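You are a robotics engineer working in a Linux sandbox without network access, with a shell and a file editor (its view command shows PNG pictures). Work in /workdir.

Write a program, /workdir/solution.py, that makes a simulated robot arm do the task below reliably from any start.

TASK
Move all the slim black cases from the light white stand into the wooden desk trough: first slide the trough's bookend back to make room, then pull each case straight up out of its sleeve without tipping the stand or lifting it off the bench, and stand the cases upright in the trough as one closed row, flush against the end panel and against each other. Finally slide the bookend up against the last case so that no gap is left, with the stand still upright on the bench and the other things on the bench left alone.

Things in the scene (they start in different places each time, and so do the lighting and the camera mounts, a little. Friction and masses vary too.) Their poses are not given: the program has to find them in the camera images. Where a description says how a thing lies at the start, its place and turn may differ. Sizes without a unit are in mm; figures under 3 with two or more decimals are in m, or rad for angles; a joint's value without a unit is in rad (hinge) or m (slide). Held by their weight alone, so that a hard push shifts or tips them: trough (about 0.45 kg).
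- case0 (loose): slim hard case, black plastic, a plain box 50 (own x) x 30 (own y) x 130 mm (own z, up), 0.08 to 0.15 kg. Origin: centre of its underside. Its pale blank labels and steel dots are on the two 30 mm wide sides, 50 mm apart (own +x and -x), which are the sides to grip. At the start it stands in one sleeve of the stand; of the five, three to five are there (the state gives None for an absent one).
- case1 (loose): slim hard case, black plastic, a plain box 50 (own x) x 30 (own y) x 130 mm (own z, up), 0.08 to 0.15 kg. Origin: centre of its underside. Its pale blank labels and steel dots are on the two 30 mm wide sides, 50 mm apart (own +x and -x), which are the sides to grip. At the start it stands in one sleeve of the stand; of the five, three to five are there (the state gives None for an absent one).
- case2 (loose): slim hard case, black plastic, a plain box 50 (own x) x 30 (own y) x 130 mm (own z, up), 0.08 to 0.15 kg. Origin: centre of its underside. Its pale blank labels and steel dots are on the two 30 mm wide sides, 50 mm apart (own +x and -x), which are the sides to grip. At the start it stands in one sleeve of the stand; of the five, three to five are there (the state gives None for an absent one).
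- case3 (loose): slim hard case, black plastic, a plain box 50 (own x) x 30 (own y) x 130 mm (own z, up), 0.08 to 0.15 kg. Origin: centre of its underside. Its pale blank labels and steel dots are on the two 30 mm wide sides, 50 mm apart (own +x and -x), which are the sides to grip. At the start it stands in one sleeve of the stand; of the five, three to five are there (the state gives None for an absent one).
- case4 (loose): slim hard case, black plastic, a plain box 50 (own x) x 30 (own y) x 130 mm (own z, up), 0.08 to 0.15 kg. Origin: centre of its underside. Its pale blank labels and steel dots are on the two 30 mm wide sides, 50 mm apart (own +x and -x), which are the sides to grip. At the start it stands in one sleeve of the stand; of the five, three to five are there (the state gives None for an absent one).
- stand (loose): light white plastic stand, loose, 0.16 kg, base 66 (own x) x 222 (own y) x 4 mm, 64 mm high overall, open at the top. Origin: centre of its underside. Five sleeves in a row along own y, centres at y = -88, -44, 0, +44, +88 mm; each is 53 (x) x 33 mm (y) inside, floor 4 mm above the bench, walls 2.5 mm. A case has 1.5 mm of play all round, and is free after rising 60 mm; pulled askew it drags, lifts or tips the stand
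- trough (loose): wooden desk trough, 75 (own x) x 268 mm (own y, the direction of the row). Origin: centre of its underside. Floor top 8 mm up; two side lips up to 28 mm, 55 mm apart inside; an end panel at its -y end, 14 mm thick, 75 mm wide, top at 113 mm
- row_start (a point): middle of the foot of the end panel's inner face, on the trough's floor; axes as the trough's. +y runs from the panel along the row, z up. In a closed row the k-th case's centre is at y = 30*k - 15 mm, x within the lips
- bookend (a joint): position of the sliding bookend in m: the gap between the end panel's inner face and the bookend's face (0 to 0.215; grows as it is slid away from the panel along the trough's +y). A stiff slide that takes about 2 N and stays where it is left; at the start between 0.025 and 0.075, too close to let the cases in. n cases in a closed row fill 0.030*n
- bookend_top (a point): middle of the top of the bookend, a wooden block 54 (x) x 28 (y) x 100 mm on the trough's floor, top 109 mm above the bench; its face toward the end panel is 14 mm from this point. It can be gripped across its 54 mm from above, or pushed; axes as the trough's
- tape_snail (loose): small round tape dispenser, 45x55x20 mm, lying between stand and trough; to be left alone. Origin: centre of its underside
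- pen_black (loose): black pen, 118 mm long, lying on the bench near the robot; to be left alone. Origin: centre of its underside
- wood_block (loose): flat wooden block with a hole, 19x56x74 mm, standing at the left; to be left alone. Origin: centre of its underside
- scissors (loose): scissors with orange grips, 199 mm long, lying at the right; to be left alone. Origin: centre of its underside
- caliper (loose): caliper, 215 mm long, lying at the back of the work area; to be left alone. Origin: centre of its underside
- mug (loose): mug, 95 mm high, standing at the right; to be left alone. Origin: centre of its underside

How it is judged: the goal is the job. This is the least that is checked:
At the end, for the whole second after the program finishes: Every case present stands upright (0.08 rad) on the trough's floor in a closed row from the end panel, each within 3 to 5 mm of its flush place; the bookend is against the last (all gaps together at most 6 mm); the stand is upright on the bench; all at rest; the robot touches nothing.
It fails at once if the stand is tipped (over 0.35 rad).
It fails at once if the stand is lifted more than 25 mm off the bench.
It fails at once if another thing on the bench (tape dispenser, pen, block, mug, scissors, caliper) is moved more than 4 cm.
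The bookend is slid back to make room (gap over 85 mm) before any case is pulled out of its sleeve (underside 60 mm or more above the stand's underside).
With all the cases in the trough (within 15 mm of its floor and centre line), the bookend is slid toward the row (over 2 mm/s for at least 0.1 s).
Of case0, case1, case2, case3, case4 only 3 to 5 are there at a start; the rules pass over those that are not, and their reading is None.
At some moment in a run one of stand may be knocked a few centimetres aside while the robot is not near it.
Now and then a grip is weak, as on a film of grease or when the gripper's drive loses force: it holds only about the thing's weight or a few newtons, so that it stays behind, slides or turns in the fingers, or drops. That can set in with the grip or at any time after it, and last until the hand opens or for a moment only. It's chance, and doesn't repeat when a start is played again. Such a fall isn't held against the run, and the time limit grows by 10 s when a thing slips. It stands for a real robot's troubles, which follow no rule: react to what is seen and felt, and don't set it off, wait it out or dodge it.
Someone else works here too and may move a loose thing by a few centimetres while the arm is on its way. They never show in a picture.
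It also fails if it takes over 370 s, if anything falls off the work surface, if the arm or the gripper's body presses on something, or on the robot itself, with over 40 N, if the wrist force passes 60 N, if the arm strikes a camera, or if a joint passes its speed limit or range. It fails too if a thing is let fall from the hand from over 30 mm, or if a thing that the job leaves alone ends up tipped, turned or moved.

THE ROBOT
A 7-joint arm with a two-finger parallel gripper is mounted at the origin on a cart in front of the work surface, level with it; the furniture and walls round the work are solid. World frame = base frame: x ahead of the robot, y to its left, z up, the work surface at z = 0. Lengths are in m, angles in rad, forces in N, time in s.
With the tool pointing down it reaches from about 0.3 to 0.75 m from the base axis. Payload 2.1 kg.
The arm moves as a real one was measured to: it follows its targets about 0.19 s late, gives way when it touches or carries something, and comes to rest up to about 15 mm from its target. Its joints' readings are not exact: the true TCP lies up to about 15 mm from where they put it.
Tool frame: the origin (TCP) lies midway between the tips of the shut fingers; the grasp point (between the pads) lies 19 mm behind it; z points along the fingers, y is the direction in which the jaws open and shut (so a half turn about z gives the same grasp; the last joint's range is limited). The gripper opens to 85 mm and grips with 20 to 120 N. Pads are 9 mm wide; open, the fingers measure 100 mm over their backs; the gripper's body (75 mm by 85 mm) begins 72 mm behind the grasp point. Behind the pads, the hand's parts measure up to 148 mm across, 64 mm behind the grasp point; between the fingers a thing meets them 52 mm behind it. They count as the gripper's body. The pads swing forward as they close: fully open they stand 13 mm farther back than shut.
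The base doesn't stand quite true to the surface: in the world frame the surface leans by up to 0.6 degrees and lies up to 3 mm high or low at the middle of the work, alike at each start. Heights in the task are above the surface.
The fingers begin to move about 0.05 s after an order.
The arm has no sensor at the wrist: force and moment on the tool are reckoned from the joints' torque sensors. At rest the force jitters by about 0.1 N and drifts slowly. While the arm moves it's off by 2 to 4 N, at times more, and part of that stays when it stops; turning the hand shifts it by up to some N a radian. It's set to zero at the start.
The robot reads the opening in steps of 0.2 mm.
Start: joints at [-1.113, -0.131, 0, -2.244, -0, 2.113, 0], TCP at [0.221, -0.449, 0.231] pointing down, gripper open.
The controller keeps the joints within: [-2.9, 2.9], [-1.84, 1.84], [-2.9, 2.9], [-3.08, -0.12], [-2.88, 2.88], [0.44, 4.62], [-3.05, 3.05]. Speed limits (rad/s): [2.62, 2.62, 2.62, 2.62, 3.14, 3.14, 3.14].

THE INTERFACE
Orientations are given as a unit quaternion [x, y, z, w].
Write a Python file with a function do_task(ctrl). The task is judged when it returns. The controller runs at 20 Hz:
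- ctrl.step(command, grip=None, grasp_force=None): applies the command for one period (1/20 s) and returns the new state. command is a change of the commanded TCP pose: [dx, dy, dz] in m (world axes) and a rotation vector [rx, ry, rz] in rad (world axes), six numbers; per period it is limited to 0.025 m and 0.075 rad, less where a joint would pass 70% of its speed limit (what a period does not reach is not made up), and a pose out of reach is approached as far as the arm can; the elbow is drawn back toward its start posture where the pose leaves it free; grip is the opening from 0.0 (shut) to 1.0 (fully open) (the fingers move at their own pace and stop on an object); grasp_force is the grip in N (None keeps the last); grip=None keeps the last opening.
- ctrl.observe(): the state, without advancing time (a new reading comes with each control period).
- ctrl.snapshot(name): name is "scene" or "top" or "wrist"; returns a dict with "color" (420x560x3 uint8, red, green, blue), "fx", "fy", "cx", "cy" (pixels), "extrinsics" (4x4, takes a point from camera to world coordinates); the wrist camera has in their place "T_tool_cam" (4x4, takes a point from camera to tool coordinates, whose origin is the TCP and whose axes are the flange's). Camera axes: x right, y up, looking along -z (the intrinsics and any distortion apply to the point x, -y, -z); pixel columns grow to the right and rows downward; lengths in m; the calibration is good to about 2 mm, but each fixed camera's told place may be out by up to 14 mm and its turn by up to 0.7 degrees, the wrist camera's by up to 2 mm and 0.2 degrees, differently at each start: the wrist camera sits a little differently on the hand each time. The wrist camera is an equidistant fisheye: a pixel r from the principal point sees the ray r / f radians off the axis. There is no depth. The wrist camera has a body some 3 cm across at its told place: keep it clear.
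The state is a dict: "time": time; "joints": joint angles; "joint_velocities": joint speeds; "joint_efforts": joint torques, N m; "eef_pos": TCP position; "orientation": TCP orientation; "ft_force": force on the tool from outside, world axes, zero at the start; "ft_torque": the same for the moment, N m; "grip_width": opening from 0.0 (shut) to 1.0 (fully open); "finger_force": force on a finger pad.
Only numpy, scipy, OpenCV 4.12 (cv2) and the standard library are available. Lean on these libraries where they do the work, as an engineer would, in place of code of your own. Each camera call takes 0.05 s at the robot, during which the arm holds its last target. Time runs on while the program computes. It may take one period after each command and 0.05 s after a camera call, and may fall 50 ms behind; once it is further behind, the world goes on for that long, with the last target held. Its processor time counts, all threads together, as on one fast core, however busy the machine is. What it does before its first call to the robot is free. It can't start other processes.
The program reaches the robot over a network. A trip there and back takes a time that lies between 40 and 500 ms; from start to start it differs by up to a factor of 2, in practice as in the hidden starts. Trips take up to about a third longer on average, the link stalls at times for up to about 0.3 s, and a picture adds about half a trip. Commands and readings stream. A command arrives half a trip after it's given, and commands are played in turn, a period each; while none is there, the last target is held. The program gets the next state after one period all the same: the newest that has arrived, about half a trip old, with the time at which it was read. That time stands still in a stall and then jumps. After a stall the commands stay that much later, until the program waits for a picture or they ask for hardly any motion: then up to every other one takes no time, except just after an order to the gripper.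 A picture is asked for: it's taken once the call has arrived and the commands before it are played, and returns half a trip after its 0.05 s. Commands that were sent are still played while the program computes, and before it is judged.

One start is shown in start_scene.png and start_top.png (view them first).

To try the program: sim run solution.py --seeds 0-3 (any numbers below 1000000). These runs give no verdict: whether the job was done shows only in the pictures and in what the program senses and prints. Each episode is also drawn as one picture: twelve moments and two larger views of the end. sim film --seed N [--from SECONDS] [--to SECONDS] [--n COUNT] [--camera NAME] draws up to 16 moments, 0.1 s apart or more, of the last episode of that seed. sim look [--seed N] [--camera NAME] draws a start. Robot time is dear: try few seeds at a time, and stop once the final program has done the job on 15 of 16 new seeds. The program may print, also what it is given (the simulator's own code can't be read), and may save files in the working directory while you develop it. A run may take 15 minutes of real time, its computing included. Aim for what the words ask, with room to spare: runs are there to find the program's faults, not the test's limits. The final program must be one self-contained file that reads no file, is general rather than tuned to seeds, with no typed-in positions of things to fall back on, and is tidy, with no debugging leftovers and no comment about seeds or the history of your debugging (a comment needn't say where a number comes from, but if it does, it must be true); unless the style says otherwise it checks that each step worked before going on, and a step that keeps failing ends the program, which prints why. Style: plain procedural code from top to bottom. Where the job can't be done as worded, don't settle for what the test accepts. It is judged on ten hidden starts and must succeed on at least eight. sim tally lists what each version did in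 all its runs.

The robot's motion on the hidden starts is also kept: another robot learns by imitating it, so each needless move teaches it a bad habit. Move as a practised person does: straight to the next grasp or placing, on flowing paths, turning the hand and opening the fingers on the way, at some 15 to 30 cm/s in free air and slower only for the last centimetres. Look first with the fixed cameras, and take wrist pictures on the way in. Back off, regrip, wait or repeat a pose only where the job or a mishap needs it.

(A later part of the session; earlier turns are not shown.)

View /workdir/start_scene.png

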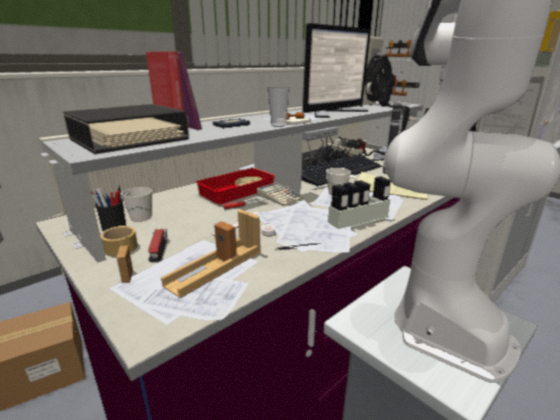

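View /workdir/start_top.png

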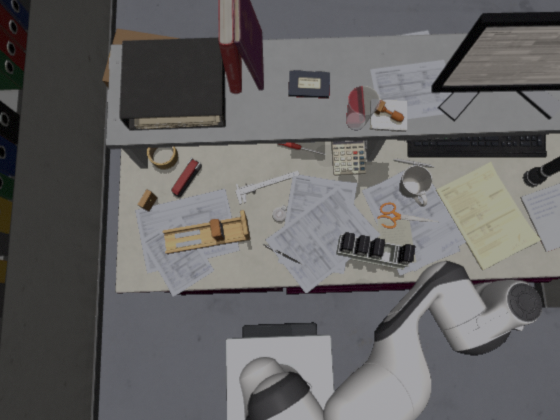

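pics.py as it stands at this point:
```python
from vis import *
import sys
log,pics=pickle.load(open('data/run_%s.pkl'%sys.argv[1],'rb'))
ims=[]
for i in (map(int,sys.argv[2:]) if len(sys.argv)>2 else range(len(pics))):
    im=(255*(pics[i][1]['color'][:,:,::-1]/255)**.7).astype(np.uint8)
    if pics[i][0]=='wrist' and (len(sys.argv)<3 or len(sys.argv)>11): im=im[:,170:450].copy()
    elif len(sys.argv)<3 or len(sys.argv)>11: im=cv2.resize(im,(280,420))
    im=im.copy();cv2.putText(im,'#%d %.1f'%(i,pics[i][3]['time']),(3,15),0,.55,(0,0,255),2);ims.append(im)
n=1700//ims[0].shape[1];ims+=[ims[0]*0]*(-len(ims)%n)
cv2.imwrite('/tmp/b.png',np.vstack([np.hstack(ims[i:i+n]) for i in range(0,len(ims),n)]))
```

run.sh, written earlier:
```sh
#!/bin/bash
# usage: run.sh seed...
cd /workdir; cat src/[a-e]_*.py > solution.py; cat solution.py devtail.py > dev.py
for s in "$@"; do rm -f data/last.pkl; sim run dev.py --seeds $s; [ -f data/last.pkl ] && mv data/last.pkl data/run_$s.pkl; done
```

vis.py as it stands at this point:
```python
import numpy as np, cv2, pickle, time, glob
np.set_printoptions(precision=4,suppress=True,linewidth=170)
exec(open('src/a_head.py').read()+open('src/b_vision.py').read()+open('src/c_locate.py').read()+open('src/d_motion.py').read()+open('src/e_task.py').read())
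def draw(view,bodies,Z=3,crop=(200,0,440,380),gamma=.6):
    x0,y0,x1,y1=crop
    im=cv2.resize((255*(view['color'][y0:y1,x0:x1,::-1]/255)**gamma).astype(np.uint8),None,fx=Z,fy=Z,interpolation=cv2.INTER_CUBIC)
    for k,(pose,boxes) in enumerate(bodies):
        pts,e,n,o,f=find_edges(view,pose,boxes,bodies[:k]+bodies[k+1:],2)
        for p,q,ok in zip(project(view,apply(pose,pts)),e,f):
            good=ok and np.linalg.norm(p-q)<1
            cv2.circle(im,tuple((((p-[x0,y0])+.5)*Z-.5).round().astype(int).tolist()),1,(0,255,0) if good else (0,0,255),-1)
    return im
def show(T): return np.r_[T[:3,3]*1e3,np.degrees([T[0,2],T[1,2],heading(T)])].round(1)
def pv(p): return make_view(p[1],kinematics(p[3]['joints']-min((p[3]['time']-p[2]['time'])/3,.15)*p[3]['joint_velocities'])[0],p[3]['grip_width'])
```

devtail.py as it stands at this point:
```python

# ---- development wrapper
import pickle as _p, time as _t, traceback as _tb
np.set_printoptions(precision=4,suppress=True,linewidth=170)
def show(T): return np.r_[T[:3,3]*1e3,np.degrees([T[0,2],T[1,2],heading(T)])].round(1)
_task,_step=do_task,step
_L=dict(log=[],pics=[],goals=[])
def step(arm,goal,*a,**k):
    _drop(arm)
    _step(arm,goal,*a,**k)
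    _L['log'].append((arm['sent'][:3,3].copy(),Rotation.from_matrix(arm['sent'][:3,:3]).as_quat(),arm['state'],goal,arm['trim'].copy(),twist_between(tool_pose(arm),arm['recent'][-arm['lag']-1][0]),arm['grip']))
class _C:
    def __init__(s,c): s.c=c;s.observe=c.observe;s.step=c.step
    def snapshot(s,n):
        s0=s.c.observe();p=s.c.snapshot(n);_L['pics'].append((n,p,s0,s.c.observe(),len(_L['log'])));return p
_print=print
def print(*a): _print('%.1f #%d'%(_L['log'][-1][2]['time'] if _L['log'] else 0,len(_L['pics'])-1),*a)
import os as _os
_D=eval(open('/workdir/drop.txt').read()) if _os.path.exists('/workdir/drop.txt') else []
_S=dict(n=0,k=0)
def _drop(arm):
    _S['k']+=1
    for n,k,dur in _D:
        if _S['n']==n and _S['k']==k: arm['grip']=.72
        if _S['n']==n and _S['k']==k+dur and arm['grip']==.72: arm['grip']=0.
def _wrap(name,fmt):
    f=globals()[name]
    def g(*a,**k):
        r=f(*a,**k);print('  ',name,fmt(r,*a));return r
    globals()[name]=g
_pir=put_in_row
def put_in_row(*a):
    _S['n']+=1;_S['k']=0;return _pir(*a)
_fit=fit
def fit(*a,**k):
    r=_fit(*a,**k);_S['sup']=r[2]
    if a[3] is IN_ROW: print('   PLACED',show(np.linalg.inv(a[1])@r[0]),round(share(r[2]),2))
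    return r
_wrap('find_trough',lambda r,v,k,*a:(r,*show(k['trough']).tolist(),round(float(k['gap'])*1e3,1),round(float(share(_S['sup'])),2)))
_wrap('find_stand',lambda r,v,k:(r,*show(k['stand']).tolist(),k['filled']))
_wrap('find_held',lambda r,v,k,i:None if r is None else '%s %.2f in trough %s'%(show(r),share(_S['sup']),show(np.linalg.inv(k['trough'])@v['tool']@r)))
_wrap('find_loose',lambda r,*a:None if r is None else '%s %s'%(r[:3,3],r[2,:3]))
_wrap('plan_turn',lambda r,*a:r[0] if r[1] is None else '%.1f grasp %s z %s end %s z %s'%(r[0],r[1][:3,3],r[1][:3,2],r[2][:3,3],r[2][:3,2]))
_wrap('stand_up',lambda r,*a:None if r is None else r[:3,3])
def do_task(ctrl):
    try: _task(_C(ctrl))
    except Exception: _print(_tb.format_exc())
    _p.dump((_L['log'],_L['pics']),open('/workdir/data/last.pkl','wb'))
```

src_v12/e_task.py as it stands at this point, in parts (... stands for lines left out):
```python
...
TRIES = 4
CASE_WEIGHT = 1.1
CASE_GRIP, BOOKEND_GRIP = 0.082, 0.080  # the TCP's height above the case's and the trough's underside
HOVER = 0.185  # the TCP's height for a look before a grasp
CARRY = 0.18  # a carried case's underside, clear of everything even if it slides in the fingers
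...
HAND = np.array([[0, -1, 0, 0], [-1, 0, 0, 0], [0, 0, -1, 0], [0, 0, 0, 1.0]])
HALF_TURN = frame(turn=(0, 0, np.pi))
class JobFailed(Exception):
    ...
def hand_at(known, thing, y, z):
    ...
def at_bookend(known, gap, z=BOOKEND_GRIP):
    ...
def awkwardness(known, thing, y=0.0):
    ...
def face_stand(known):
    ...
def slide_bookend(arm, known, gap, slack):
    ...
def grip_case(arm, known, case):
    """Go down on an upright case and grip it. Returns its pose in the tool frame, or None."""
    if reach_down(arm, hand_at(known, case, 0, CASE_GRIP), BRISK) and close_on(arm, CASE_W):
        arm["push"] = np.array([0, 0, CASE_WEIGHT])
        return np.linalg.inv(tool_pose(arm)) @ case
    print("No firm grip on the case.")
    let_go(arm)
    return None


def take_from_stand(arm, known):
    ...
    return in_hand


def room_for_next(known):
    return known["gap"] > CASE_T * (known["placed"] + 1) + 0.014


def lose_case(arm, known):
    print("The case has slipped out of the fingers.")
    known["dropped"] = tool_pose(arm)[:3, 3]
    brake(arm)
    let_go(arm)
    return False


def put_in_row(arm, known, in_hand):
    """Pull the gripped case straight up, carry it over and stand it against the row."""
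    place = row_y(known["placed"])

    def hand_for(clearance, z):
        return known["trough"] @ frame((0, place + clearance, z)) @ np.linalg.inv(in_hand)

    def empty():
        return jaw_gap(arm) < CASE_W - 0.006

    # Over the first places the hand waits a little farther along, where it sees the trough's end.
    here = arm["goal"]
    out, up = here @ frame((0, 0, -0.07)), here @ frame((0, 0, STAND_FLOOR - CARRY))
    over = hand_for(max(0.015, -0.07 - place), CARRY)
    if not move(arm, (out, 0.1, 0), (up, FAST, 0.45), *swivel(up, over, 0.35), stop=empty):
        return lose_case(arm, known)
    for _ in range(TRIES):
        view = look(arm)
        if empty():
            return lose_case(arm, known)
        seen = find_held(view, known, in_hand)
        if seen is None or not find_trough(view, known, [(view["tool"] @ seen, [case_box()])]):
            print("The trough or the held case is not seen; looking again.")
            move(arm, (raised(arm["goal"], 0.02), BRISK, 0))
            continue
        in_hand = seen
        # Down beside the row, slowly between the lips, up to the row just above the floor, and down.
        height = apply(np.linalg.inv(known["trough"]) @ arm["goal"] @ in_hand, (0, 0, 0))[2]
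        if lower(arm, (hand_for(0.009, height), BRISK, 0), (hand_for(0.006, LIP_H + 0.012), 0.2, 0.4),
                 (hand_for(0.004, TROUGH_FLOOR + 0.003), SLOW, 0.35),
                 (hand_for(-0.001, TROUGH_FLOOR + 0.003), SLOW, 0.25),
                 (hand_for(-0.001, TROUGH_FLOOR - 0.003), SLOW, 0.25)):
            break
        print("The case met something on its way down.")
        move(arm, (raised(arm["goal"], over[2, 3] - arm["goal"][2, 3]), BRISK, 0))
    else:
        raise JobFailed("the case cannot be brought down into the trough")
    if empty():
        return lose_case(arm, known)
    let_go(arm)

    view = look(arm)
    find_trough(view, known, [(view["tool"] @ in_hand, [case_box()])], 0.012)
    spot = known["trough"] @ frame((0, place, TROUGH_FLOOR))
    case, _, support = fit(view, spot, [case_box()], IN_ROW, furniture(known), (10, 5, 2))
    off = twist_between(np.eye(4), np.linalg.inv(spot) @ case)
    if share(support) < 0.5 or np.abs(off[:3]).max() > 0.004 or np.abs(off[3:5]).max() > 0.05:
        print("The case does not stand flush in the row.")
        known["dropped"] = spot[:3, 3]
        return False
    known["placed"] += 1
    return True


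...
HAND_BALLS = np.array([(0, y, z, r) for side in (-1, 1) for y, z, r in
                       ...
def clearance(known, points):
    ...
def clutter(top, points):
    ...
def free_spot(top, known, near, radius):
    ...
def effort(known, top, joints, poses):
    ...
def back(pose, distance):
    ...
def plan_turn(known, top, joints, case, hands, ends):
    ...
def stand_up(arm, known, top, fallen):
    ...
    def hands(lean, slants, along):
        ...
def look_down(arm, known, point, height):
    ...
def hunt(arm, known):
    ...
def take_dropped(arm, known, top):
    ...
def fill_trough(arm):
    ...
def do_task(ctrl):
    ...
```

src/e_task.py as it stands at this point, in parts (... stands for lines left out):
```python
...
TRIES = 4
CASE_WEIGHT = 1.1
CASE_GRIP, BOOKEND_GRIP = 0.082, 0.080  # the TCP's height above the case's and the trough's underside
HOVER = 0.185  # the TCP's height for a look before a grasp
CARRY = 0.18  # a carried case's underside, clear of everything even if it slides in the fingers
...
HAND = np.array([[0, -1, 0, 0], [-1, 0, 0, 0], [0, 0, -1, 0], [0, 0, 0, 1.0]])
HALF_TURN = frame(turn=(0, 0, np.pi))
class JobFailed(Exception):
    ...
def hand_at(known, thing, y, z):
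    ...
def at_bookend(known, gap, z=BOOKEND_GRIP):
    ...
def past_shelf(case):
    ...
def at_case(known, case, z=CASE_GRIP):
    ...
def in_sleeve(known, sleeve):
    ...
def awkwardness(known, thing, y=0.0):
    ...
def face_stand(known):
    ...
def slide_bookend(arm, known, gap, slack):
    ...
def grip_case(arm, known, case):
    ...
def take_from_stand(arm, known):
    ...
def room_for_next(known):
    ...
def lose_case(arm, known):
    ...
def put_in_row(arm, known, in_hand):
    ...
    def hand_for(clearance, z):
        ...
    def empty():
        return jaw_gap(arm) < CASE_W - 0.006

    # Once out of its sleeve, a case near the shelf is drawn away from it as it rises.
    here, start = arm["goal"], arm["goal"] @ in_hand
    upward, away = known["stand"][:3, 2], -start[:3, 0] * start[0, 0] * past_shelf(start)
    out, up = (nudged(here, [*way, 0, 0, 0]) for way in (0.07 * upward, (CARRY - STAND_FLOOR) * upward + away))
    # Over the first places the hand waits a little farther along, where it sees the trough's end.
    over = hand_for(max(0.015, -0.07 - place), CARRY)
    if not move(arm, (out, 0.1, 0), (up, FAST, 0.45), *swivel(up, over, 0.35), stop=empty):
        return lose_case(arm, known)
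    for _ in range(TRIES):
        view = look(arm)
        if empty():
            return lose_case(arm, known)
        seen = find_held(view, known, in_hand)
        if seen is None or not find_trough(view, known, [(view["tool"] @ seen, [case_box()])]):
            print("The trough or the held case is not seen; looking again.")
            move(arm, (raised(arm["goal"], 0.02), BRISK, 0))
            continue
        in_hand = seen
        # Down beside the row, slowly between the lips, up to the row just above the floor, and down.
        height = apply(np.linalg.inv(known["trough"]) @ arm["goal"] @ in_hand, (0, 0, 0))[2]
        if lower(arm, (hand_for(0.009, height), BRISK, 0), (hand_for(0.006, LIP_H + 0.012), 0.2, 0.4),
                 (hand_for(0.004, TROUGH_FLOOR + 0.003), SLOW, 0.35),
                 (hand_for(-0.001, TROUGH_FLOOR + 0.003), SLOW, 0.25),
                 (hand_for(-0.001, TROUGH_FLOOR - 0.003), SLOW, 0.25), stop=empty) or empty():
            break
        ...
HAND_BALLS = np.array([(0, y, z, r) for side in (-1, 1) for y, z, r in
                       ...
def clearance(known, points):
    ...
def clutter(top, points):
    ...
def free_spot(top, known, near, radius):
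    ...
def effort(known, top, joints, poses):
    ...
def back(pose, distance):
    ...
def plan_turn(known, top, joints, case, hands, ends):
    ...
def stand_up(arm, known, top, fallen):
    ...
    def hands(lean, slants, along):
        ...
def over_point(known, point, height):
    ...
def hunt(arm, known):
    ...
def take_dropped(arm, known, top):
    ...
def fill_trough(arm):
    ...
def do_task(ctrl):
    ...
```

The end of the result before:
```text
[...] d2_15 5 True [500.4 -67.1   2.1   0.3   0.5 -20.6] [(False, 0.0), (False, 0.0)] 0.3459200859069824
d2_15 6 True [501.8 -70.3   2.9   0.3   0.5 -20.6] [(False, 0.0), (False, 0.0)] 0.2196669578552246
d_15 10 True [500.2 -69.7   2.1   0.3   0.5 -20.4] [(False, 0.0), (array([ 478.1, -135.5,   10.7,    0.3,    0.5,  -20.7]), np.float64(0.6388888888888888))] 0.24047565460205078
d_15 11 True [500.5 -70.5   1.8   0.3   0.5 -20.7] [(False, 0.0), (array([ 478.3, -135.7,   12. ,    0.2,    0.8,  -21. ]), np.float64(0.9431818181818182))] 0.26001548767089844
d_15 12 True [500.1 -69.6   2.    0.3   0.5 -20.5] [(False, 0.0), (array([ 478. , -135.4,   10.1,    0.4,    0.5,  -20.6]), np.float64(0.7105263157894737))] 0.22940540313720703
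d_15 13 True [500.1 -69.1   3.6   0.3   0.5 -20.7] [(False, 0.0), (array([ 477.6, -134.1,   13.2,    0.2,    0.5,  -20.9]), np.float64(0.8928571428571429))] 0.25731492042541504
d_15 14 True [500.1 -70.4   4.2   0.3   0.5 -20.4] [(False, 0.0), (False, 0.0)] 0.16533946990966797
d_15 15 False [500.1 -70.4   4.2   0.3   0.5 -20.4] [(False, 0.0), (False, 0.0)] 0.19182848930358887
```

```bash
cd /workdir && cat > t20.py <<'E'
from vis import *
log,pics=pickle.load(open('data/d2_15.pkl','rb'))
top=pv(pics[0]);k=dict(trough=survey_trough(top),gap=.05,placed=0,stand_seen=False);k['stand'],k['filled']=survey_stand(top);face_stand(k)
find_trough(pv(pics[1]),k,gap_doubt=.04);find_trough(pv(pics[2]),k,gap_doubt=.2);find_stand(pv(pics[3]),k);print(show(k['stand']))
ims=[]
for i in (4,6):
    v=pv(pics[i]);tr=dict(k,filled=[1,3,4]);print(find_stand(v,tr),show(tr['stand']),tr['filled'],filled_sleeves(v,tr['stand']).min(1),[find_case(v,tr,j)[1] for j in range(5)])
    ims.append(draw(v,[(tr['stand'],stand_boxes([1,3,4]))],Z=4,crop=(190,50,410,270)))
cv2.imwrite('/tmp/b.png',np.hstack(ims))
E
OMP_NUM_THREADS=1 timeout 300 python t20.py
```

View /tmp/b.png

```text
[396.7 236.1   1.9   0.1   0.3  23.5]
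True [397.3 235.8   0.8   0.1   0.3  23.1] [1, 3] [-1.      0.2588 -0.1723  0.746  -0.9925] [np.float64(0.023809523809523808), np.float64(1.0), np.float64(0.5), np.float64(0.7777777777777778), np.float64(0.3404255319148936)]
True [397.7 235.    1.1   0.1   0.3  23.2] [1, 3] [-1.      0.1814 -0.9081  0.7646 -1.    ] [np.float64(0.04), np.float64(1.0), np.float64(0.17647058823529413), np.float64(1.0), np.float64(0.1702127659574468)]
```

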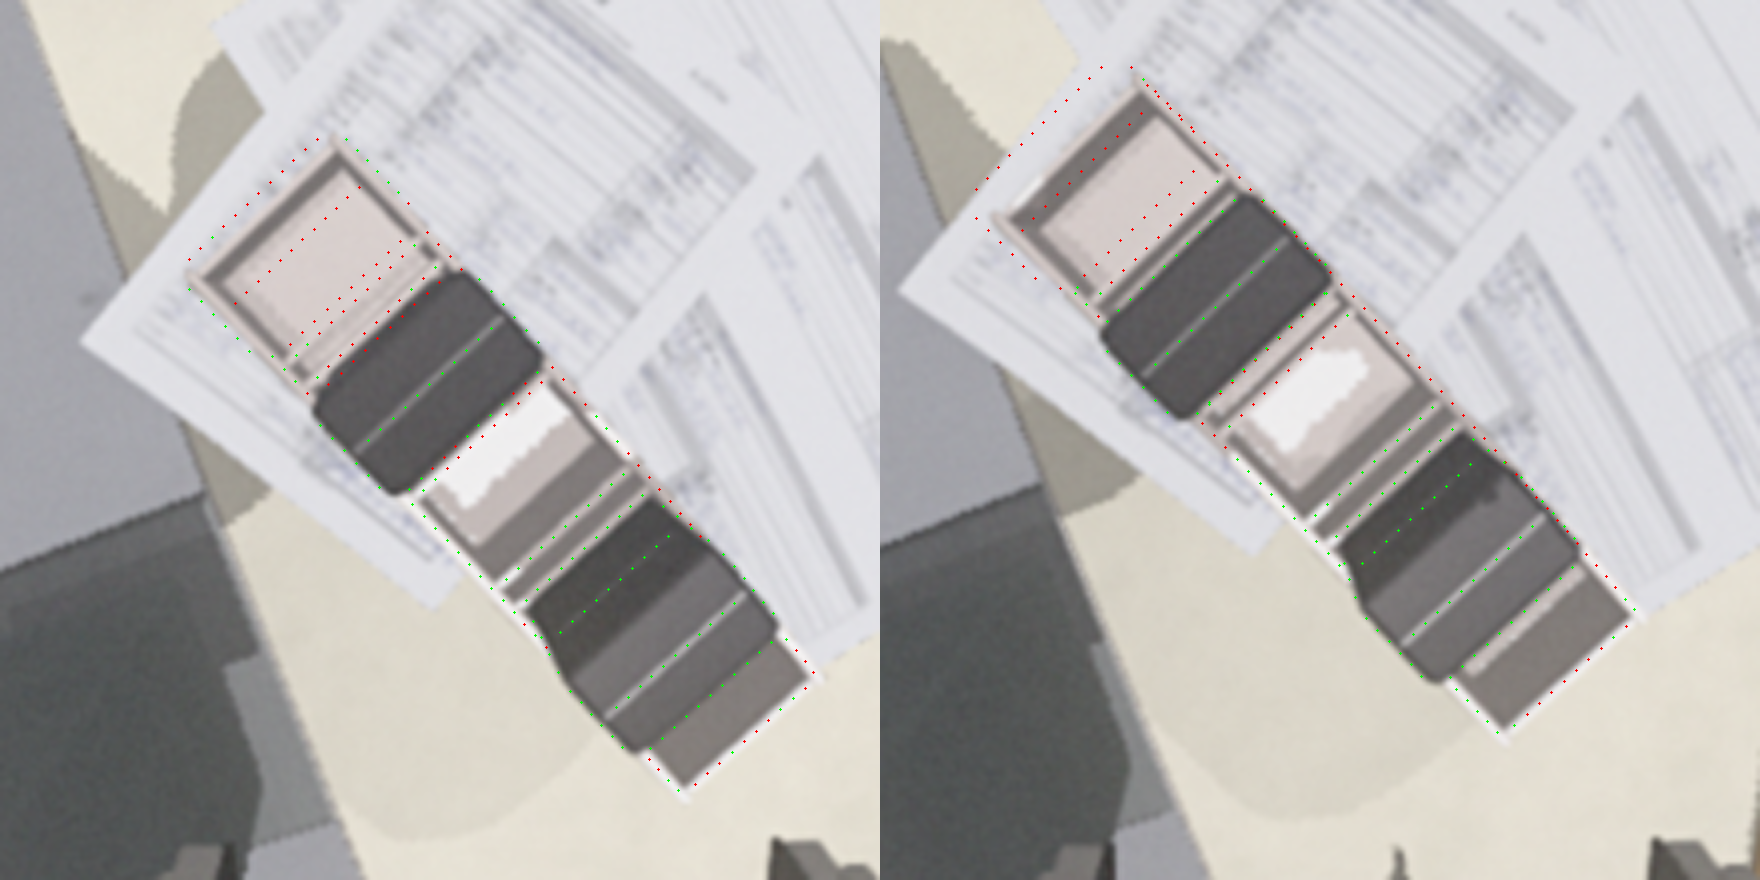

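```bash
cd /workdir && sim film --seed 15 --from 13.4 --to 15.6 --n 12
```

```text
picture: /workdir/pics/part_0_15.png
```

View /workdir/pics/part_0_15.png

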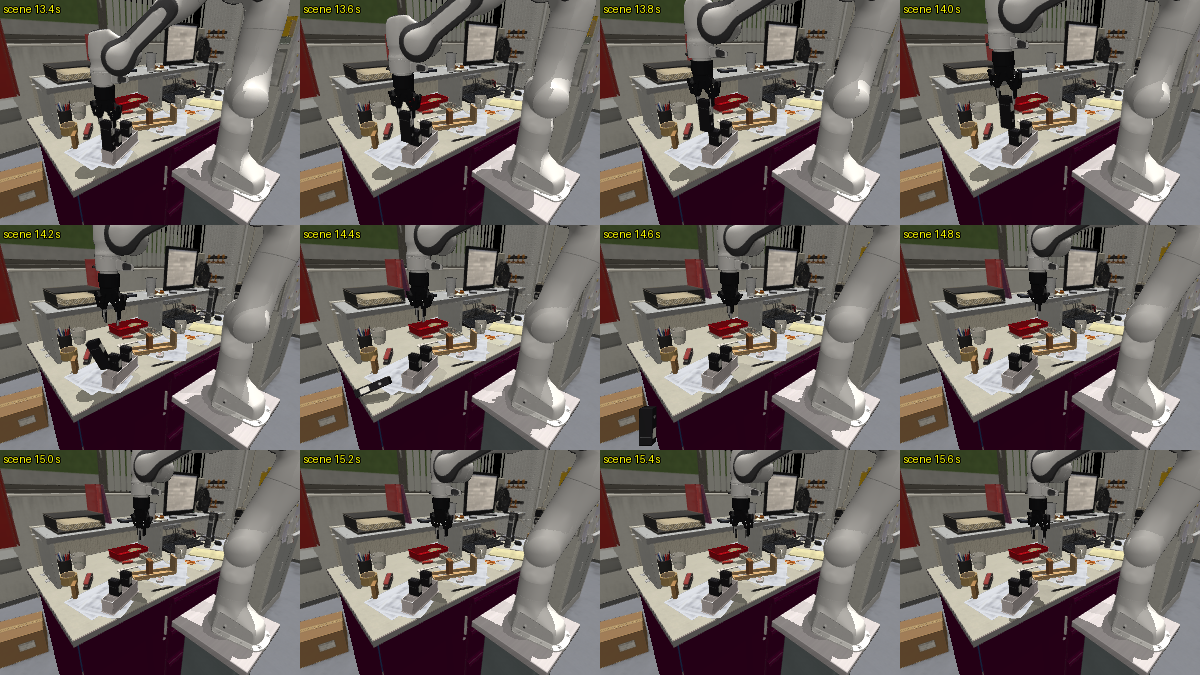

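```bash
cd /workdir && python - <<'E'
import pickle,numpy as np,glob
for fn in sorted(glob.glob('/workdir/data/run_*.pkl')+['data/old_15.pkl']):
    log=pickle.load(open(fn,'rb'))[0]
    try: g=np.array([l[6] for l in log])
    except: continue
    ff=np.array([l[2]['finger_force'] for l in log]);w=np.array([l[2]['grip_width'] for l in log])*85;z=np.array([l[2]['eef_pos'][2] for l in log]);t=np.array([l[2]['time'] for l in log])
    st=np.flatnonzero((g[1:]==0)&(g[:-1]>0));n=0
    for a in st:
        b=a+1+np.argmax(g[a+1:]>0);n+=1
        on=np.flatnonzero((w[a:b]<56)&(ff[a:b]>1))
        if len(on) and ff[a+on[0]+3:b].size and ff[a+on[0]+3:b].min()<35:
            print(fn,'grip',n,'t',round(t[a],1))
            for i in range(a+on[0],b,2): print('   %.2f z%.0f w%.1f f%.1f Fz%.1f'%(t[i],z[i]*1e3,w[i],ff[i],log[i][2]['ft_force'][2]),end='')
            print()
    print(fn,n)
E
```

```text
/workdir/data/run_0.pkl grip 4 t 35.4
   35.83 z92 w48.8 f52.2 Fz-0.0   35.92 z91 w48.8 f52.7 Fz2.2   36.02 z91 w48.8 f52.7 Fz3.7   36.11 z91 w49.0 f32.9 Fz0.6   36.23 z91 w49.3 f29.7 Fz-0.6   36.33 z93 w49.3 f29.7 Fz-3.1   36.40 z97 w49.3 f29.7 Fz-3.8   36.48 z105 w49.3 f29.7 Fz-3.8   36.62 z119 w49.3 f29.7 Fz-3.4   36.73 z130 w49.3 f29.7 Fz-3.9   36.83 z141 w49.3 f29.7 Fz-1.4   36.89 z151 w49.3 f29.7 Fz-3.2   37.02 z175 w49.3 f29.7 Fz-5.3   37.11 z197 w49.3 f29.7 Fz-0.9   37.23 z226 w49.3 f29.7 Fz-1.3   37.33 z247 w49.3 f29.7 Fz-2.5   37.42 z259 w49.3 f29.7 Fz-1.4   37.50 z265 w49.3 f29.7 Fz-2.2   37.62 z267 w49.3 f29.7 Fz-2.9   37.71 z267 w49.3 f29.7 Fz-2.4   37.83 z267 w49.3 f29.7 Fz-3.2   37.92 z267 w49.3 f29.7 Fz-2.2   38.02 z267 w49.3 f29.7 Fz-1.1   38.12 z267 w49.3 f29.7 Fz-3.6   38.23 z267 w49.3 f29.7 Fz-3.0   38.33 z267 w49.3 f29.7 Fz-1.3   38.42 z267 w49.3 f29.7 Fz-2.5   38.52 z267 w49.3 f29.7 Fz-2.7   38.62 z267 w49.3 f29.7 Fz-3.6   38.73 z268 w49.3 f29.7 Fz-1.9   38.79 z268 w49.3 f29.7 Fz-3.8   38.81 z268 w49.3 f29.7 Fz-2.0   38.98 z268 w49.3 f29.7 Fz-1.7   39.10 z268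 w49.3 f29.7 Fz-1.4   39.23 z268 w49.3 f29.7 Fz-3.8   39.75 z268 w49.3 f29.7 Fz-1.3   39.84 z268 w49.3 f29.7 Fz-1.3   39.94 z268 w49.3 f29.7 Fz-1.7   40.04 z268 w49.3 f29.7 Fz-0.6   40.15 z258 w49.3 f29.7 Fz-0.0   40.23 z244 w49.3 f29.7 Fz-1.1   40.34 z217 w49.3 f29.7 Fz-1.7   40.45 z194 w49.3 f29.7 Fz-1.1   40.52 z179 w49.3 f29.7 Fz-1.5   40.65 z155 w49.3 f29.7 Fz-0.0   40.73 z142 w49.3 f29.7 Fz-3.3   41.25 z128 w49.3 f29.7 Fz-1.8   41.34 z128 w49.3 f29.7 Fz-1.8   41.47 z128 w49.3 f29.7 Fz-1.6   41.56 z128 w49.3 f29.7 Fz-1.3   41.67 z126 w49.3 f29.7 Fz-2.0   41.77 z124 w49.3 f29.7 Fz-1.9   41.87 z121 w49.3 f30.0 Fz-1.2   41.95 z117 w49.3 f30.0 Fz-1.4   42.08 z110 w49.3 f30.0 Fz-3.6   42.17 z105 w49.3 f30.0 Fz-3.5   42.27 z102 w49.3 f30.0 Fz-2.8   42.38 z100 w49.3 f30.0 Fz-1.7   42.48 z98 w49.3 f30.0 Fz-0.8
/workdir/data/run_0.pkl 5
/workdir/data/run_1.pkl 6
/workdir/data/run_10.pkl 5
/workdir/data/run_11.pkl 6
/workdir/data/run_12.pkl grip 4 t 40.7
   41.15 z94 w48.8 f51.8 Fz0.6   41.25 z94 w48.8 f52.0 Fz2.0   41.36 z94 w48.8 f52.1 Fz2.6   41.46 z94 w48.8 f52.1 Fz2.9   41.55 z94 w48.8 f51.8 Fz-1.6   41.60 z95 w48.8 f51.8 Fz-1.8   41.74 z104 w48.8 f51.8 Fz-1.3   41.86 z115 w48.8 f51.8 Fz-0.3   41.94 z123 w48.8 f51.9 Fz-2.1   42.05 z133 w48.8 f51.9 Fz-2.0   42.14 z141 w48.8 f51.9 Fz-3.6   42.25 z155 w48.8 f51.8 Fz-2.3   42.33 z171 w48.8 f51.9 Fz-1.4   42.42 z192 w48.8 f51.9 Fz-1.4   42.52 z217 w48.8 f51.9 Fz-0.5   42.61 z236 w48.8 f51.9 Fz-0.6   42.75 z260 w48.8 f51.9 Fz0.9   42.84 z267 w48.6 f52.4 Fz-1.6   42.93 z270 w49.5 f16.4 Fz-1.5   43.04 z271 w49.5 f14.2 Fz-0.9   43.15 z271 w49.5 f14.2 Fz-1.6   43.23 z272 w49.5 f14.2 Fz-0.7   43.35 z271 w49.5 f14.2 Fz-2.4   43.46 z271 w49.5 f14.2 Fz-0.9   43.56 z271 w49.5 f14.2 Fz-0.8   43.66 z271 w49.5 f14.2 Fz-1.3   43.76 z271 w49.5 f14.2 Fz-0.1   43.83 z271 w49.5 f14.2 Fz-0.7   43.95 z270 w49.5 f14.2 Fz-2.1   44.03 z270 w49.5 f14.2 Fz-2.0   44.14 z270 w49.5 f14.2 Fz-0.7   44.24 z270 w49.5 f14.2 Fz-1.8   44.34 z270 w49.5 f14.2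 Fz-0.4   44.40 z270 w49.5 f14.2 Fz-1.3   44.51 z269 w49.5 f14.2 Fz0.2   44.65 z269 w49.5 f14.2 Fz-0.5   44.74 z269 w49.5 f14.2 Fz-1.6   44.82 z269 w49.5 f14.2 Fz-0.4   44.92 z269 w49.5 f14.2 Fz-1.6   45.03 z269 w49.5 f14.2 Fz-0.3   45.14 z269 w49.5 f14.2 Fz-1.2   45.26 z269 w49.5 f14.2 Fz-1.2   45.34 z269 w49.5 f14.2 Fz-1.4   45.42 z269 w49.5 f14.2 Fz-0.5   45.98 z269 w49.5 f14.2 Fz-1.2   46.05 z269 w49.5 f14.2 Fz-1.4   46.14 z269 w49.5 f14.2 Fz-1.6   46.29 z269 w49.5 f14.2 Fz-1.1   46.39 z268 w49.5 f14.2 Fz0.1   46.48 z262 w49.5 f14.2 Fz1.1   46.59 z250 w49.5 f14.2 Fz1.5   46.70 z233 w49.5 f14.2 Fz-1.4   46.75 z223 w49.5 f14.2 Fz-1.3   46.75 z223 w49.5 f14.2 Fz-1.3   46.99 z176 w49.5 f14.2 Fz-0.7   47.08 z160 w49.5 f14.2 Fz-2.5   47.09 z158 w49.5 f14.2 Fz-2.5   47.29 z141 w49.5 f14.2 Fz-0.4   47.40 z131 w49.5 f14.2 Fz2.3   47.50 z123 w49.5 f14.2 Fz-0.3   47.58 z117 w49.5 f14.2 Fz-0.7   47.69 z110 w49.5 f14.2 Fz-0.2   47.74 z107 w49.5 f14.2 Fz0.2   47.89 z100 w49.5 f14.2 Fz0.3
/workdir/data/run_12.pkl grip 6 t 67.5
   67.95 z94 w48.8 f51.7 Fz-1.1   68.05 z93 w48.8 f52.1 Fz1.3   68.15 z93 w48.8 f52.8 Fz-0.1   68.24 z93 w49.7 f5.7 Fz-0.1   68.35 z93 w49.7 f4.3 Fz-1.9   68.42 z95 w49.7 f4.1 Fz-2.7   68.53 z103 w49.7 f3.3 Fz-2.0   68.65 z115 w49.7 f3.5 Fz-1.2   68.74 z125 w49.5 f4.2 Fz-0.6   68.78 z129 w49.5 f4.3 Fz-0.2   68.92 z143 w39.9 f0.0 Fz-2.3   69.04 z161 w9.8 f0.0 Fz-0.1   69.15 z180 w0.0 f0.0 Fz-0.1
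/workdir/data/run_12.pkl 8
/workdir/data/run_13.pkl grip 2 t 11.5
   12.00 z94 w48.8 f51.9 Fz-0.0   12.10 z94 w48.8 f52.2 Fz1.6   12.20 z94 w48.8 f52.7 Fz0.1   12.28 z94 w49.5 f14.5 Fz-0.9   12.41 z95 w49.5 f12.2 Fz-1.2   12.50 z99 w49.5 f10.9 Fz-1.3   12.57 z104 w49.5 f9.4 Fz-2.2   12.68 z114 w49.5 f10.3 Fz-1.3   12.80 z127 w49.0 f12.4 Fz0.5   12.91 z138 w48.0 f11.8 Fz1.3   13.00 z150 w26.8 f0.0 Fz-0.6   13.09 z165 w4.6 f0.0 Fz-0.3
/workdir/data/run_13.pkl 6
/workdir/data/run_14.pkl 7
/workdir/data/run_15.pkl grip 3 t 13.8
   13.77 z228 w48.8 f52.0 Fz-0.2   13.85 z246 w48.8 f52.0 Fz0.9   13.98 z264 w54.7 f0.0 Fz1.2   14.07 z269 w61.3 f0.0 Fz1.0   14.18 z274 w55.4 f0.0 Fz1.9   14.25 z275 w45.3 f0.0 Fz2.4   14.39 z276 w24.2 f0.0 Fz1.0   14.48 z276 w10.5 f0.0 Fz1.7
/workdir/data/run_15.pkl 3
/workdir/data/run_2.pkl 3
/workdir/data/run_3.pkl 6
/workdir/data/run_4.pkl 6
/workdir/data/run_5.pkl 5
/workdir/data/run_6.pkl 2
/workdir/data/run_7.pkl grip 3 t 24.4
   24.88 z93 w48.8 f51.7 Fz2.0   24.96 z93 w48.8 f52.2 Fz3.6   25.06 z93 w48.8 f52.3 Fz2.2   25.18 z93 w49.5 f9.4 Fz1.8   25.26 z93 w49.7 f5.9 Fz2.1   25.38 z96 w48.6 f56.1 Fz1.1   25.47 z103 w48.6 f56.1 Fz1.0   25.57 z113 w48.6 f56.1 Fz0.5   25.68 z124 w48.6 f56.1 Fz-1.3   25.77 z134 w48.6 f56.1 Fz-2.3   25.88 z145 w48.6 f56.1 Fz-4.1   25.98 z161 w48.6 f56.1 Fz-2.1   26.08 z181 w48.6 f56.1 Fz-2.0   26.15 z197 w48.6 f56.1 Fz-1.2   26.27 z226 w48.6 f56.1 Fz-1.3   26.38 z251 w48.6 f56.1 Fz1.4   26.48 z265 w48.6 f56.1 Fz1.0   26.58 z271 w48.6 f56.1 Fz-0.8   26.67 z272 w48.6 f56.1 Fz-1.3   26.77 z272 w48.6 f56.1 Fz-0.8   26.88 z271 w48.6 f56.1 Fz0.9   26.98 z271 w48.6 f56.1 Fz-2.2   27.04 z270 w48.6 f56.1 Fz-1.8   27.18 z270 w48.6 f56.1 Fz-0.4   27.26 z269 w48.6 f56.1 Fz-1.8   27.35 z269 w48.6 f56.1 Fz-1.1   27.48 z268 w48.6 f56.1 Fz-0.8   28.00 z268 w48.6 f56.1 Fz0.1   28.08 z268 w48.6 f56.1 Fz0.1   28.19 z268 w48.6 f56.1 Fz0.6   28.30 z268 w48.6 f56.1 Fz1.4   28.39 z264 w48.6 f56.1 Fz-0.3   28.49 z256 w48.6 f56.2 Fz2.7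   28.57 z245 w48.6 f56.2 Fz0.1   28.64 z236 w48.6 f56.2 Fz0.6   28.77 z213 w48.6 f56.2 Fz-1.1   28.88 z194 w48.6 f56.2 Fz-0.1   28.98 z175 w48.6 f56.2 Fz0.1   29.10 z154 w48.6 f56.2 Fz-1.2   29.19 z140 w48.6 f56.2 Fz-0.9   29.28 z131 w48.6 f56.2 Fz-0.1   29.81 z126 w48.6 f56.2 Fz-1.0   29.92 z126 w48.6 f56.2 Fz-1.0   29.99 z126 w48.6 f56.2 Fz-1.0   30.07 z126 w48.6 f56.2 Fz-0.9   30.18 z126 w48.6 f56.2 Fz0.3   30.31 z124 w48.6 f56.2 Fz-0.5   30.40 z122 w48.6 f56.1 Fz-0.4   30.51 z118 w48.6 f56.1 Fz0.8   30.61 z113 w48.6 f56.1 Fz0.3   30.70 z108 w48.6 f56.1 Fz-0.6   30.78 z104 w48.6 f56.1 Fz-1.3   30.88 z101 w48.6 f56.1 Fz-1.7
/workdir/data/run_7.pkl 6
/workdir/data/run_8.pkl grip 3 t 17.4
   17.36 z269 w48.8 f51.7 Fz-1.7   17.46 z269 w48.8 f51.7 Fz-0.4   17.54 z269 w53.4 f0.0 Fz-0.4   17.60 z269 w60.8 f0.0 Fz-1.9   17.76 z271 w46.6 f0.0 Fz-1.0   17.87 z272 w30.5 f0.0 Fz0.3   17.95 z272 w18.1 f0.0 Fz-0.6
/workdir/data/run_8.pkl grip 4 t 25.3
   25.80 z17 w49.3 f9.4 Fz15.0   25.90 z18 w47.3 f53.6 Fz-1.8   26.01 z17 w47.3 f54.1 Fz3.8   26.06 z17 w47.3 f54.1 Fz4.4   26.06 z17 w47.3 f54.1 Fz4.4   26.29 z18 w47.3 f53.7 Fz-0.1   26.40 z19 w47.3 f53.6 Fz-0.7   26.51 z22 w47.3 f53.6 Fz-2.3   26.61 z29 w47.3 f53.6 Fz-5.4   26.71 z42 w47.3 f53.6 Fz-3.9   26.77 z54 w47.3 f53.7 Fz-2.2   26.92 z84 w47.3 f53.7 Fz-2.7   27.02 z105 w47.3 f53.7 Fz-2.1   27.09 z121 w47.3 f53.7 Fz-1.7   27.21 z145 w47.3 f53.7 Fz-2.1   27.29 z160 w47.3 f53.7 Fz-3.3   27.41 z176 w47.3 f53.7 Fz-0.4   27.51 z184 w47.3 f53.7 Fz-0.3   27.60 z187 w47.3 f53.7 Fz-1.9   27.72 z187 w47.3 f53.7 Fz-1.3   27.80 z186 w47.3 f53.7 Fz-3.9   27.91 z185 w47.3 f53.7 Fz-0.7   27.99 z184 w47.3 f53.7 Fz-1.5   28.10 z183 w47.7 f46.0 Fz-2.1   28.19 z182 w49.5 f7.3 Fz-0.9   28.27 z181 w46.9 f58.0 Fz-0.1   28.42 z178 w46.9 f58.0 Fz-1.5   28.49 z177 w46.9 f58.0 Fz-1.9   28.60 z176 w46.9 f58.0 Fz0.7   28.72 z174 w46.9 f58.0 Fz-1.6   28.82 z173 w46.9 f58.0 Fz-1.9   28.91 z173 w46.9 f58.0 Fz-2.9   28.98 z172 w46.9 f58.0 Fz-2.4   29.12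 z171 w46.9 f58.0 Fz-1.3   29.19 z170 w46.9 f58.0 Fz-3.0   29.30 z169 w46.9 f58.0 Fz-1.4   29.42 z168 w46.9 f58.0 Fz-2.1   29.47 z168 w46.9 f58.0 Fz-1.3   29.57 z168 w46.9 f58.0 Fz-2.7   29.70 z167 w46.9 f58.0 Fz-0.3   29.81 z166 w46.9 f58.0 Fz-2.3   29.92 z164 w46.9 f58.0 Fz-1.3   29.99 z164 w46.9 f58.0 Fz-2.3   30.10 z164 w46.9 f58.0 Fz-0.5   30.19 z164 w46.9 f58.0 Fz-0.5   30.28 z162 w46.9 f58.0 Fz-0.7   30.41 z155 w46.9 f58.0 Fz-1.2   30.51 z145 w46.9 f58.0 Fz-0.7   30.61 z131 w46.9 f58.0 Fz-0.7   30.71 z116 w46.9 f58.0 Fz-1.5   30.79 z104 w46.9 f58.0 Fz-1.3   30.89 z88 w46.9 f58.0 Fz-1.6   31.01 z71 w46.9 f58.0 Fz-2.1   31.10 z57 w46.9 f58.0 Fz-1.1   31.21 z44 w46.9 f58.0 Fz-1.4   31.31 z35 w46.9 f58.0 Fz-1.9   31.39 z30 w46.9 f58.0 Fz-1.6   31.52 z26 w46.9 f58.0 Fz-1.2   31.61 z24 w46.9 f58.0 Fz0.0   31.68 z22 w46.9 f58.0 Fz-0.1   31.80 z19 w46.9 f58.5 Fz1.9
/workdir/data/run_8.pkl 9
data/old_15.pkl 5
```

```bash
cd /workdir && python - <<'E'
p='src/e_task.py';s=open(p).read()
a=s.index('def put_in_row');b=s.index('    for _ in range(TRIES):\n        view = look(arm)\n        if empty():')
s=s[:a]+'''def carry(arm, known, in_hand, end):
    """Pull the gripped case straight up and bring the hand to a pose. Returns False if the case is lost."""
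    # Once out of its sleeve, a case near the shelf is drawn away from it as it rises.
    here, case = arm["goal"], arm["goal"] @ in_hand
    upward, away = known["stand"][:3, 2], -case[:3, 0] * case[0, 0] * past_shelf(case)
    out, up = (nudged(here, [*way, 0, 0, 0]) for way in (0.07 * upward, (CARRY - STAND_FLOOR) * upward + away))

    def slipping():
        still_low = arm["goal"][2, 3] < here[2, 3] + 0.04
        return hand_empty(arm) or (still_low and arm["state"]["finger_force"] < 0.4 * GRIP_FORCE)

    for _ in range(TRIES):
        arm["push"] = np.array([0, 0, CASE_WEIGHT])
        if move(arm, (out, 0.1, 0), (up, FAST, 0.45), *swivel(up, end, 0.35), stop=slipping):
            return True
        if hand_empty(arm):
            return False
        print("The grip has gone weak; setting the case back and gripping it again.")
        brake(arm)
        move(arm, (here, BRISK, 0))
        let_go(arm)
        hold(arm, arm["lag"])
        close_on(arm, CASE_W)
    raise JobFailed("the fingers do not hold the case")


def put_in_row(arm, known, in_hand):
    """Carry the gripped case over to the trough and stand it against the row."""
    place = row_y(known["placed"])

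    def hand_for(room, z):
        return known["trough"] @ frame((0, place + room, z)) @ np.linalg.inv(in_hand)

    # Over the first places the hand waits a little farther along, where it sees the trough's end.
    over = hand_for(max(0.015, -0.07 - place), CARRY)
    if not carry(arm, known, in_hand, over):
        return lose_case(arm, known)
'''+s[b:]
s=s.replace("stop=empty) or empty():","stop=lambda: hand_empty(arm)) or hand_empty(arm):").replace("if empty():","if hand_empty(arm):")
s=s.replace('''                 (hand_for(-0.001, TROUGH_FLOOR - 0.003), SLOW, 0.25), stop=lambda''','''                 (hand_for(-0.001, TROUGH_FLOOR - 0.003), SLOW, 0.25),
                 stop=lambda''')
s=s.replace('''        arm["push"] = np.array([0, 0, CASE_WEIGHT])
        return np.linalg.inv(tool_pose(arm)) @ case''','''        return np.linalg.inv(tool_pose(arm)) @ case''')
s=s.replace('''def lose_case(''','''def hand_empty(arm):
    return jaw_gap(arm) < CASE_W - 0.006


def lose_case(''')
open(p,'w').write(s)
p='devtail.py';s=open(p).read()
s=s.replace("    _L['log'].append(","    if any(_S['n']==n and k<=_S['k']<k+3 and dur==0 for n,k,dur in _D): arm['state']=dict(arm['state'],finger_force=5.)\n    _L['log'].append(")
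s=s.replace("if _S['n']==n and _S['k']==k: arm","if dur and _S['n']==n and _S['k']==k: arm")
open(p,'w').write(s)
E
echo "[(1,9,0),(2,79,12)]" > drop.txt; ./run.sh 15 2>&1 | grep -v "find_trough (True\|^1 run\|printed"; rm drop.txt; python pics.py 15
```

View /tmp/b.png

```text
seed 15: ran (61.01 s, 1.33 s of it while the program computed)
  peaks (forces smoothed over 0.04 s; joint_speed as a share of its limit): {'wrist_N': 16.51, 'joint_speed': 0.4}; upsets: ['stand knocked at 31.6 s']
    9.9 #3    find_stand (True, 396.7, 236.1, 1.9, 0.2, 0.3, 23.5, [1, 3, 4])
    12.5 #3 The grip has gone weak; setting the case back and gripping it again.
    17.7 #4    find_held [ -3.3   0.6  82.1   0.   -0.  -90. ] 1.00 in trough [ -3.9 -66.8 176.9   0.3  -0.1   0.1]
    20.5 #5    PLACED [-0.3  0.7 -0.8  0.1 -0.1 -0.1] 0.99
    23.4 #6    find_stand (True, 396.7, 235.6, 1.0, 0.2, 0.3, 23.4, [1, 3])
    28.6 #7    find_held [ -1.7   0.4  81.2   0.    0.  -90. ] 0.95 in trough [ -0.9 -58.6 181.1   0.1  -0.2   0.4]
    31.4 #8    PLACED [ 0.1  4.6 -0.2  0.1 -0.  -0.5] 1.0
    31.4 #8 The case does not stand flush in the row.
    32.8 #9    find_stand (False, 396.7, 235.6, 1.0, 0.2, 0.3, 23.4, [1, 3])
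    32.8 #9    PLACED [ 0.3  4.4 -0.2 -0.  -0.1 -0.5] 1.0
    32.8 #9    PLACED [ 0.3 -0.6 -0.1 -0.  -0.1 -0.3] 1.0
    32.8 #9    PLACED [ 0.3 -5.6 -0.  -0.  -0.  -0.5] 0.99
    32.8 #9    PLACED [ 0.5 -0.1 -0.4 -0.  -0.  -0.8] 0.25
    32.8 #9    PLACED [ 0.3 -0.6 -0.5  0.  -0.1 -0.2] 0.21
    32.8 #9    PLACED [ 0.3  1.2 -0.3  0.   0.1  0. ] 0.37
    32.8 #9    PLACED [ 0.2 -2.2  0.2  0.  -0.3  1.6] 0.32
    32.8 #9    PLACED [-0.2 -0.1  0.2 -0.  -0.   0.3] 0.14
    32.8 #9    PLACED [-0.3  1.4 -0.2 -0.   0.1 -0.1] 0.39
    32.8 #9    PLACED [-0.3 -3.  -0.1 -0.  -0.2  0. ] 0.37
    32.8 #9    PLACED [-0.3  1.3 -0.3 -0.   0.1  0. ] 0.2
    32.8 #9    PLACED [-0.2 -0.4  0.  -0.  -0.  -0. ] 0.18
    32.8 #9    PLACED [-0.2  0.2 -0.1 -0.   0.  -0. ] 0.18
    32.8 #9    PLACED [-0.2 -1.4  0.2 -0.  -0.1  0.1] 0.22
    32.8 #9    PLACED [-0.3  0.4  0.4 -0.   0.   0.1] 0.19
    32.8 #9    PLACED [-0.3  0.4 -0.2 -0.   0.  -0.1] 0.34
    32.8 #9    PLACED [-0.3 -1.6 -0.1 -0.  -0.1 -0. ] 0.4
    35.3 #9 The grip has gone weak; setting the case back and gripping it again.
    38.8 #10    find_held [ -0.6   0.3  86.   -0.1   0.2 -90. ] 0.95 in trough [  0.2 -55.8 176.2  -0.    0.1   0.2]
    41.6 #11    PLACED [ 0.4  0.6 -0.4  0.1 -0.1 -0.3] 0.99
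    44.7 #12    find_stand (True, 381.0, 232.1, 0.6, 0.2, 0.3, 22.3, [3])
    49.9 #13    find_held [ -2.2   0.6  79.8  -0.1   0.  -90.1] 1.00 in trough [  0.  -27.6 182.3   0.   -0.1   0.1]
    52.7 #14    PLACED [-0.7  0.1 -0.1  0.  -0.  -0.1] 0.99
    59.5 #16 3 cases stand in a closed row; the bookend is at 90.2 mm.
seed 15 drawn, picture: /workdir/pics/film_28_15.png
```

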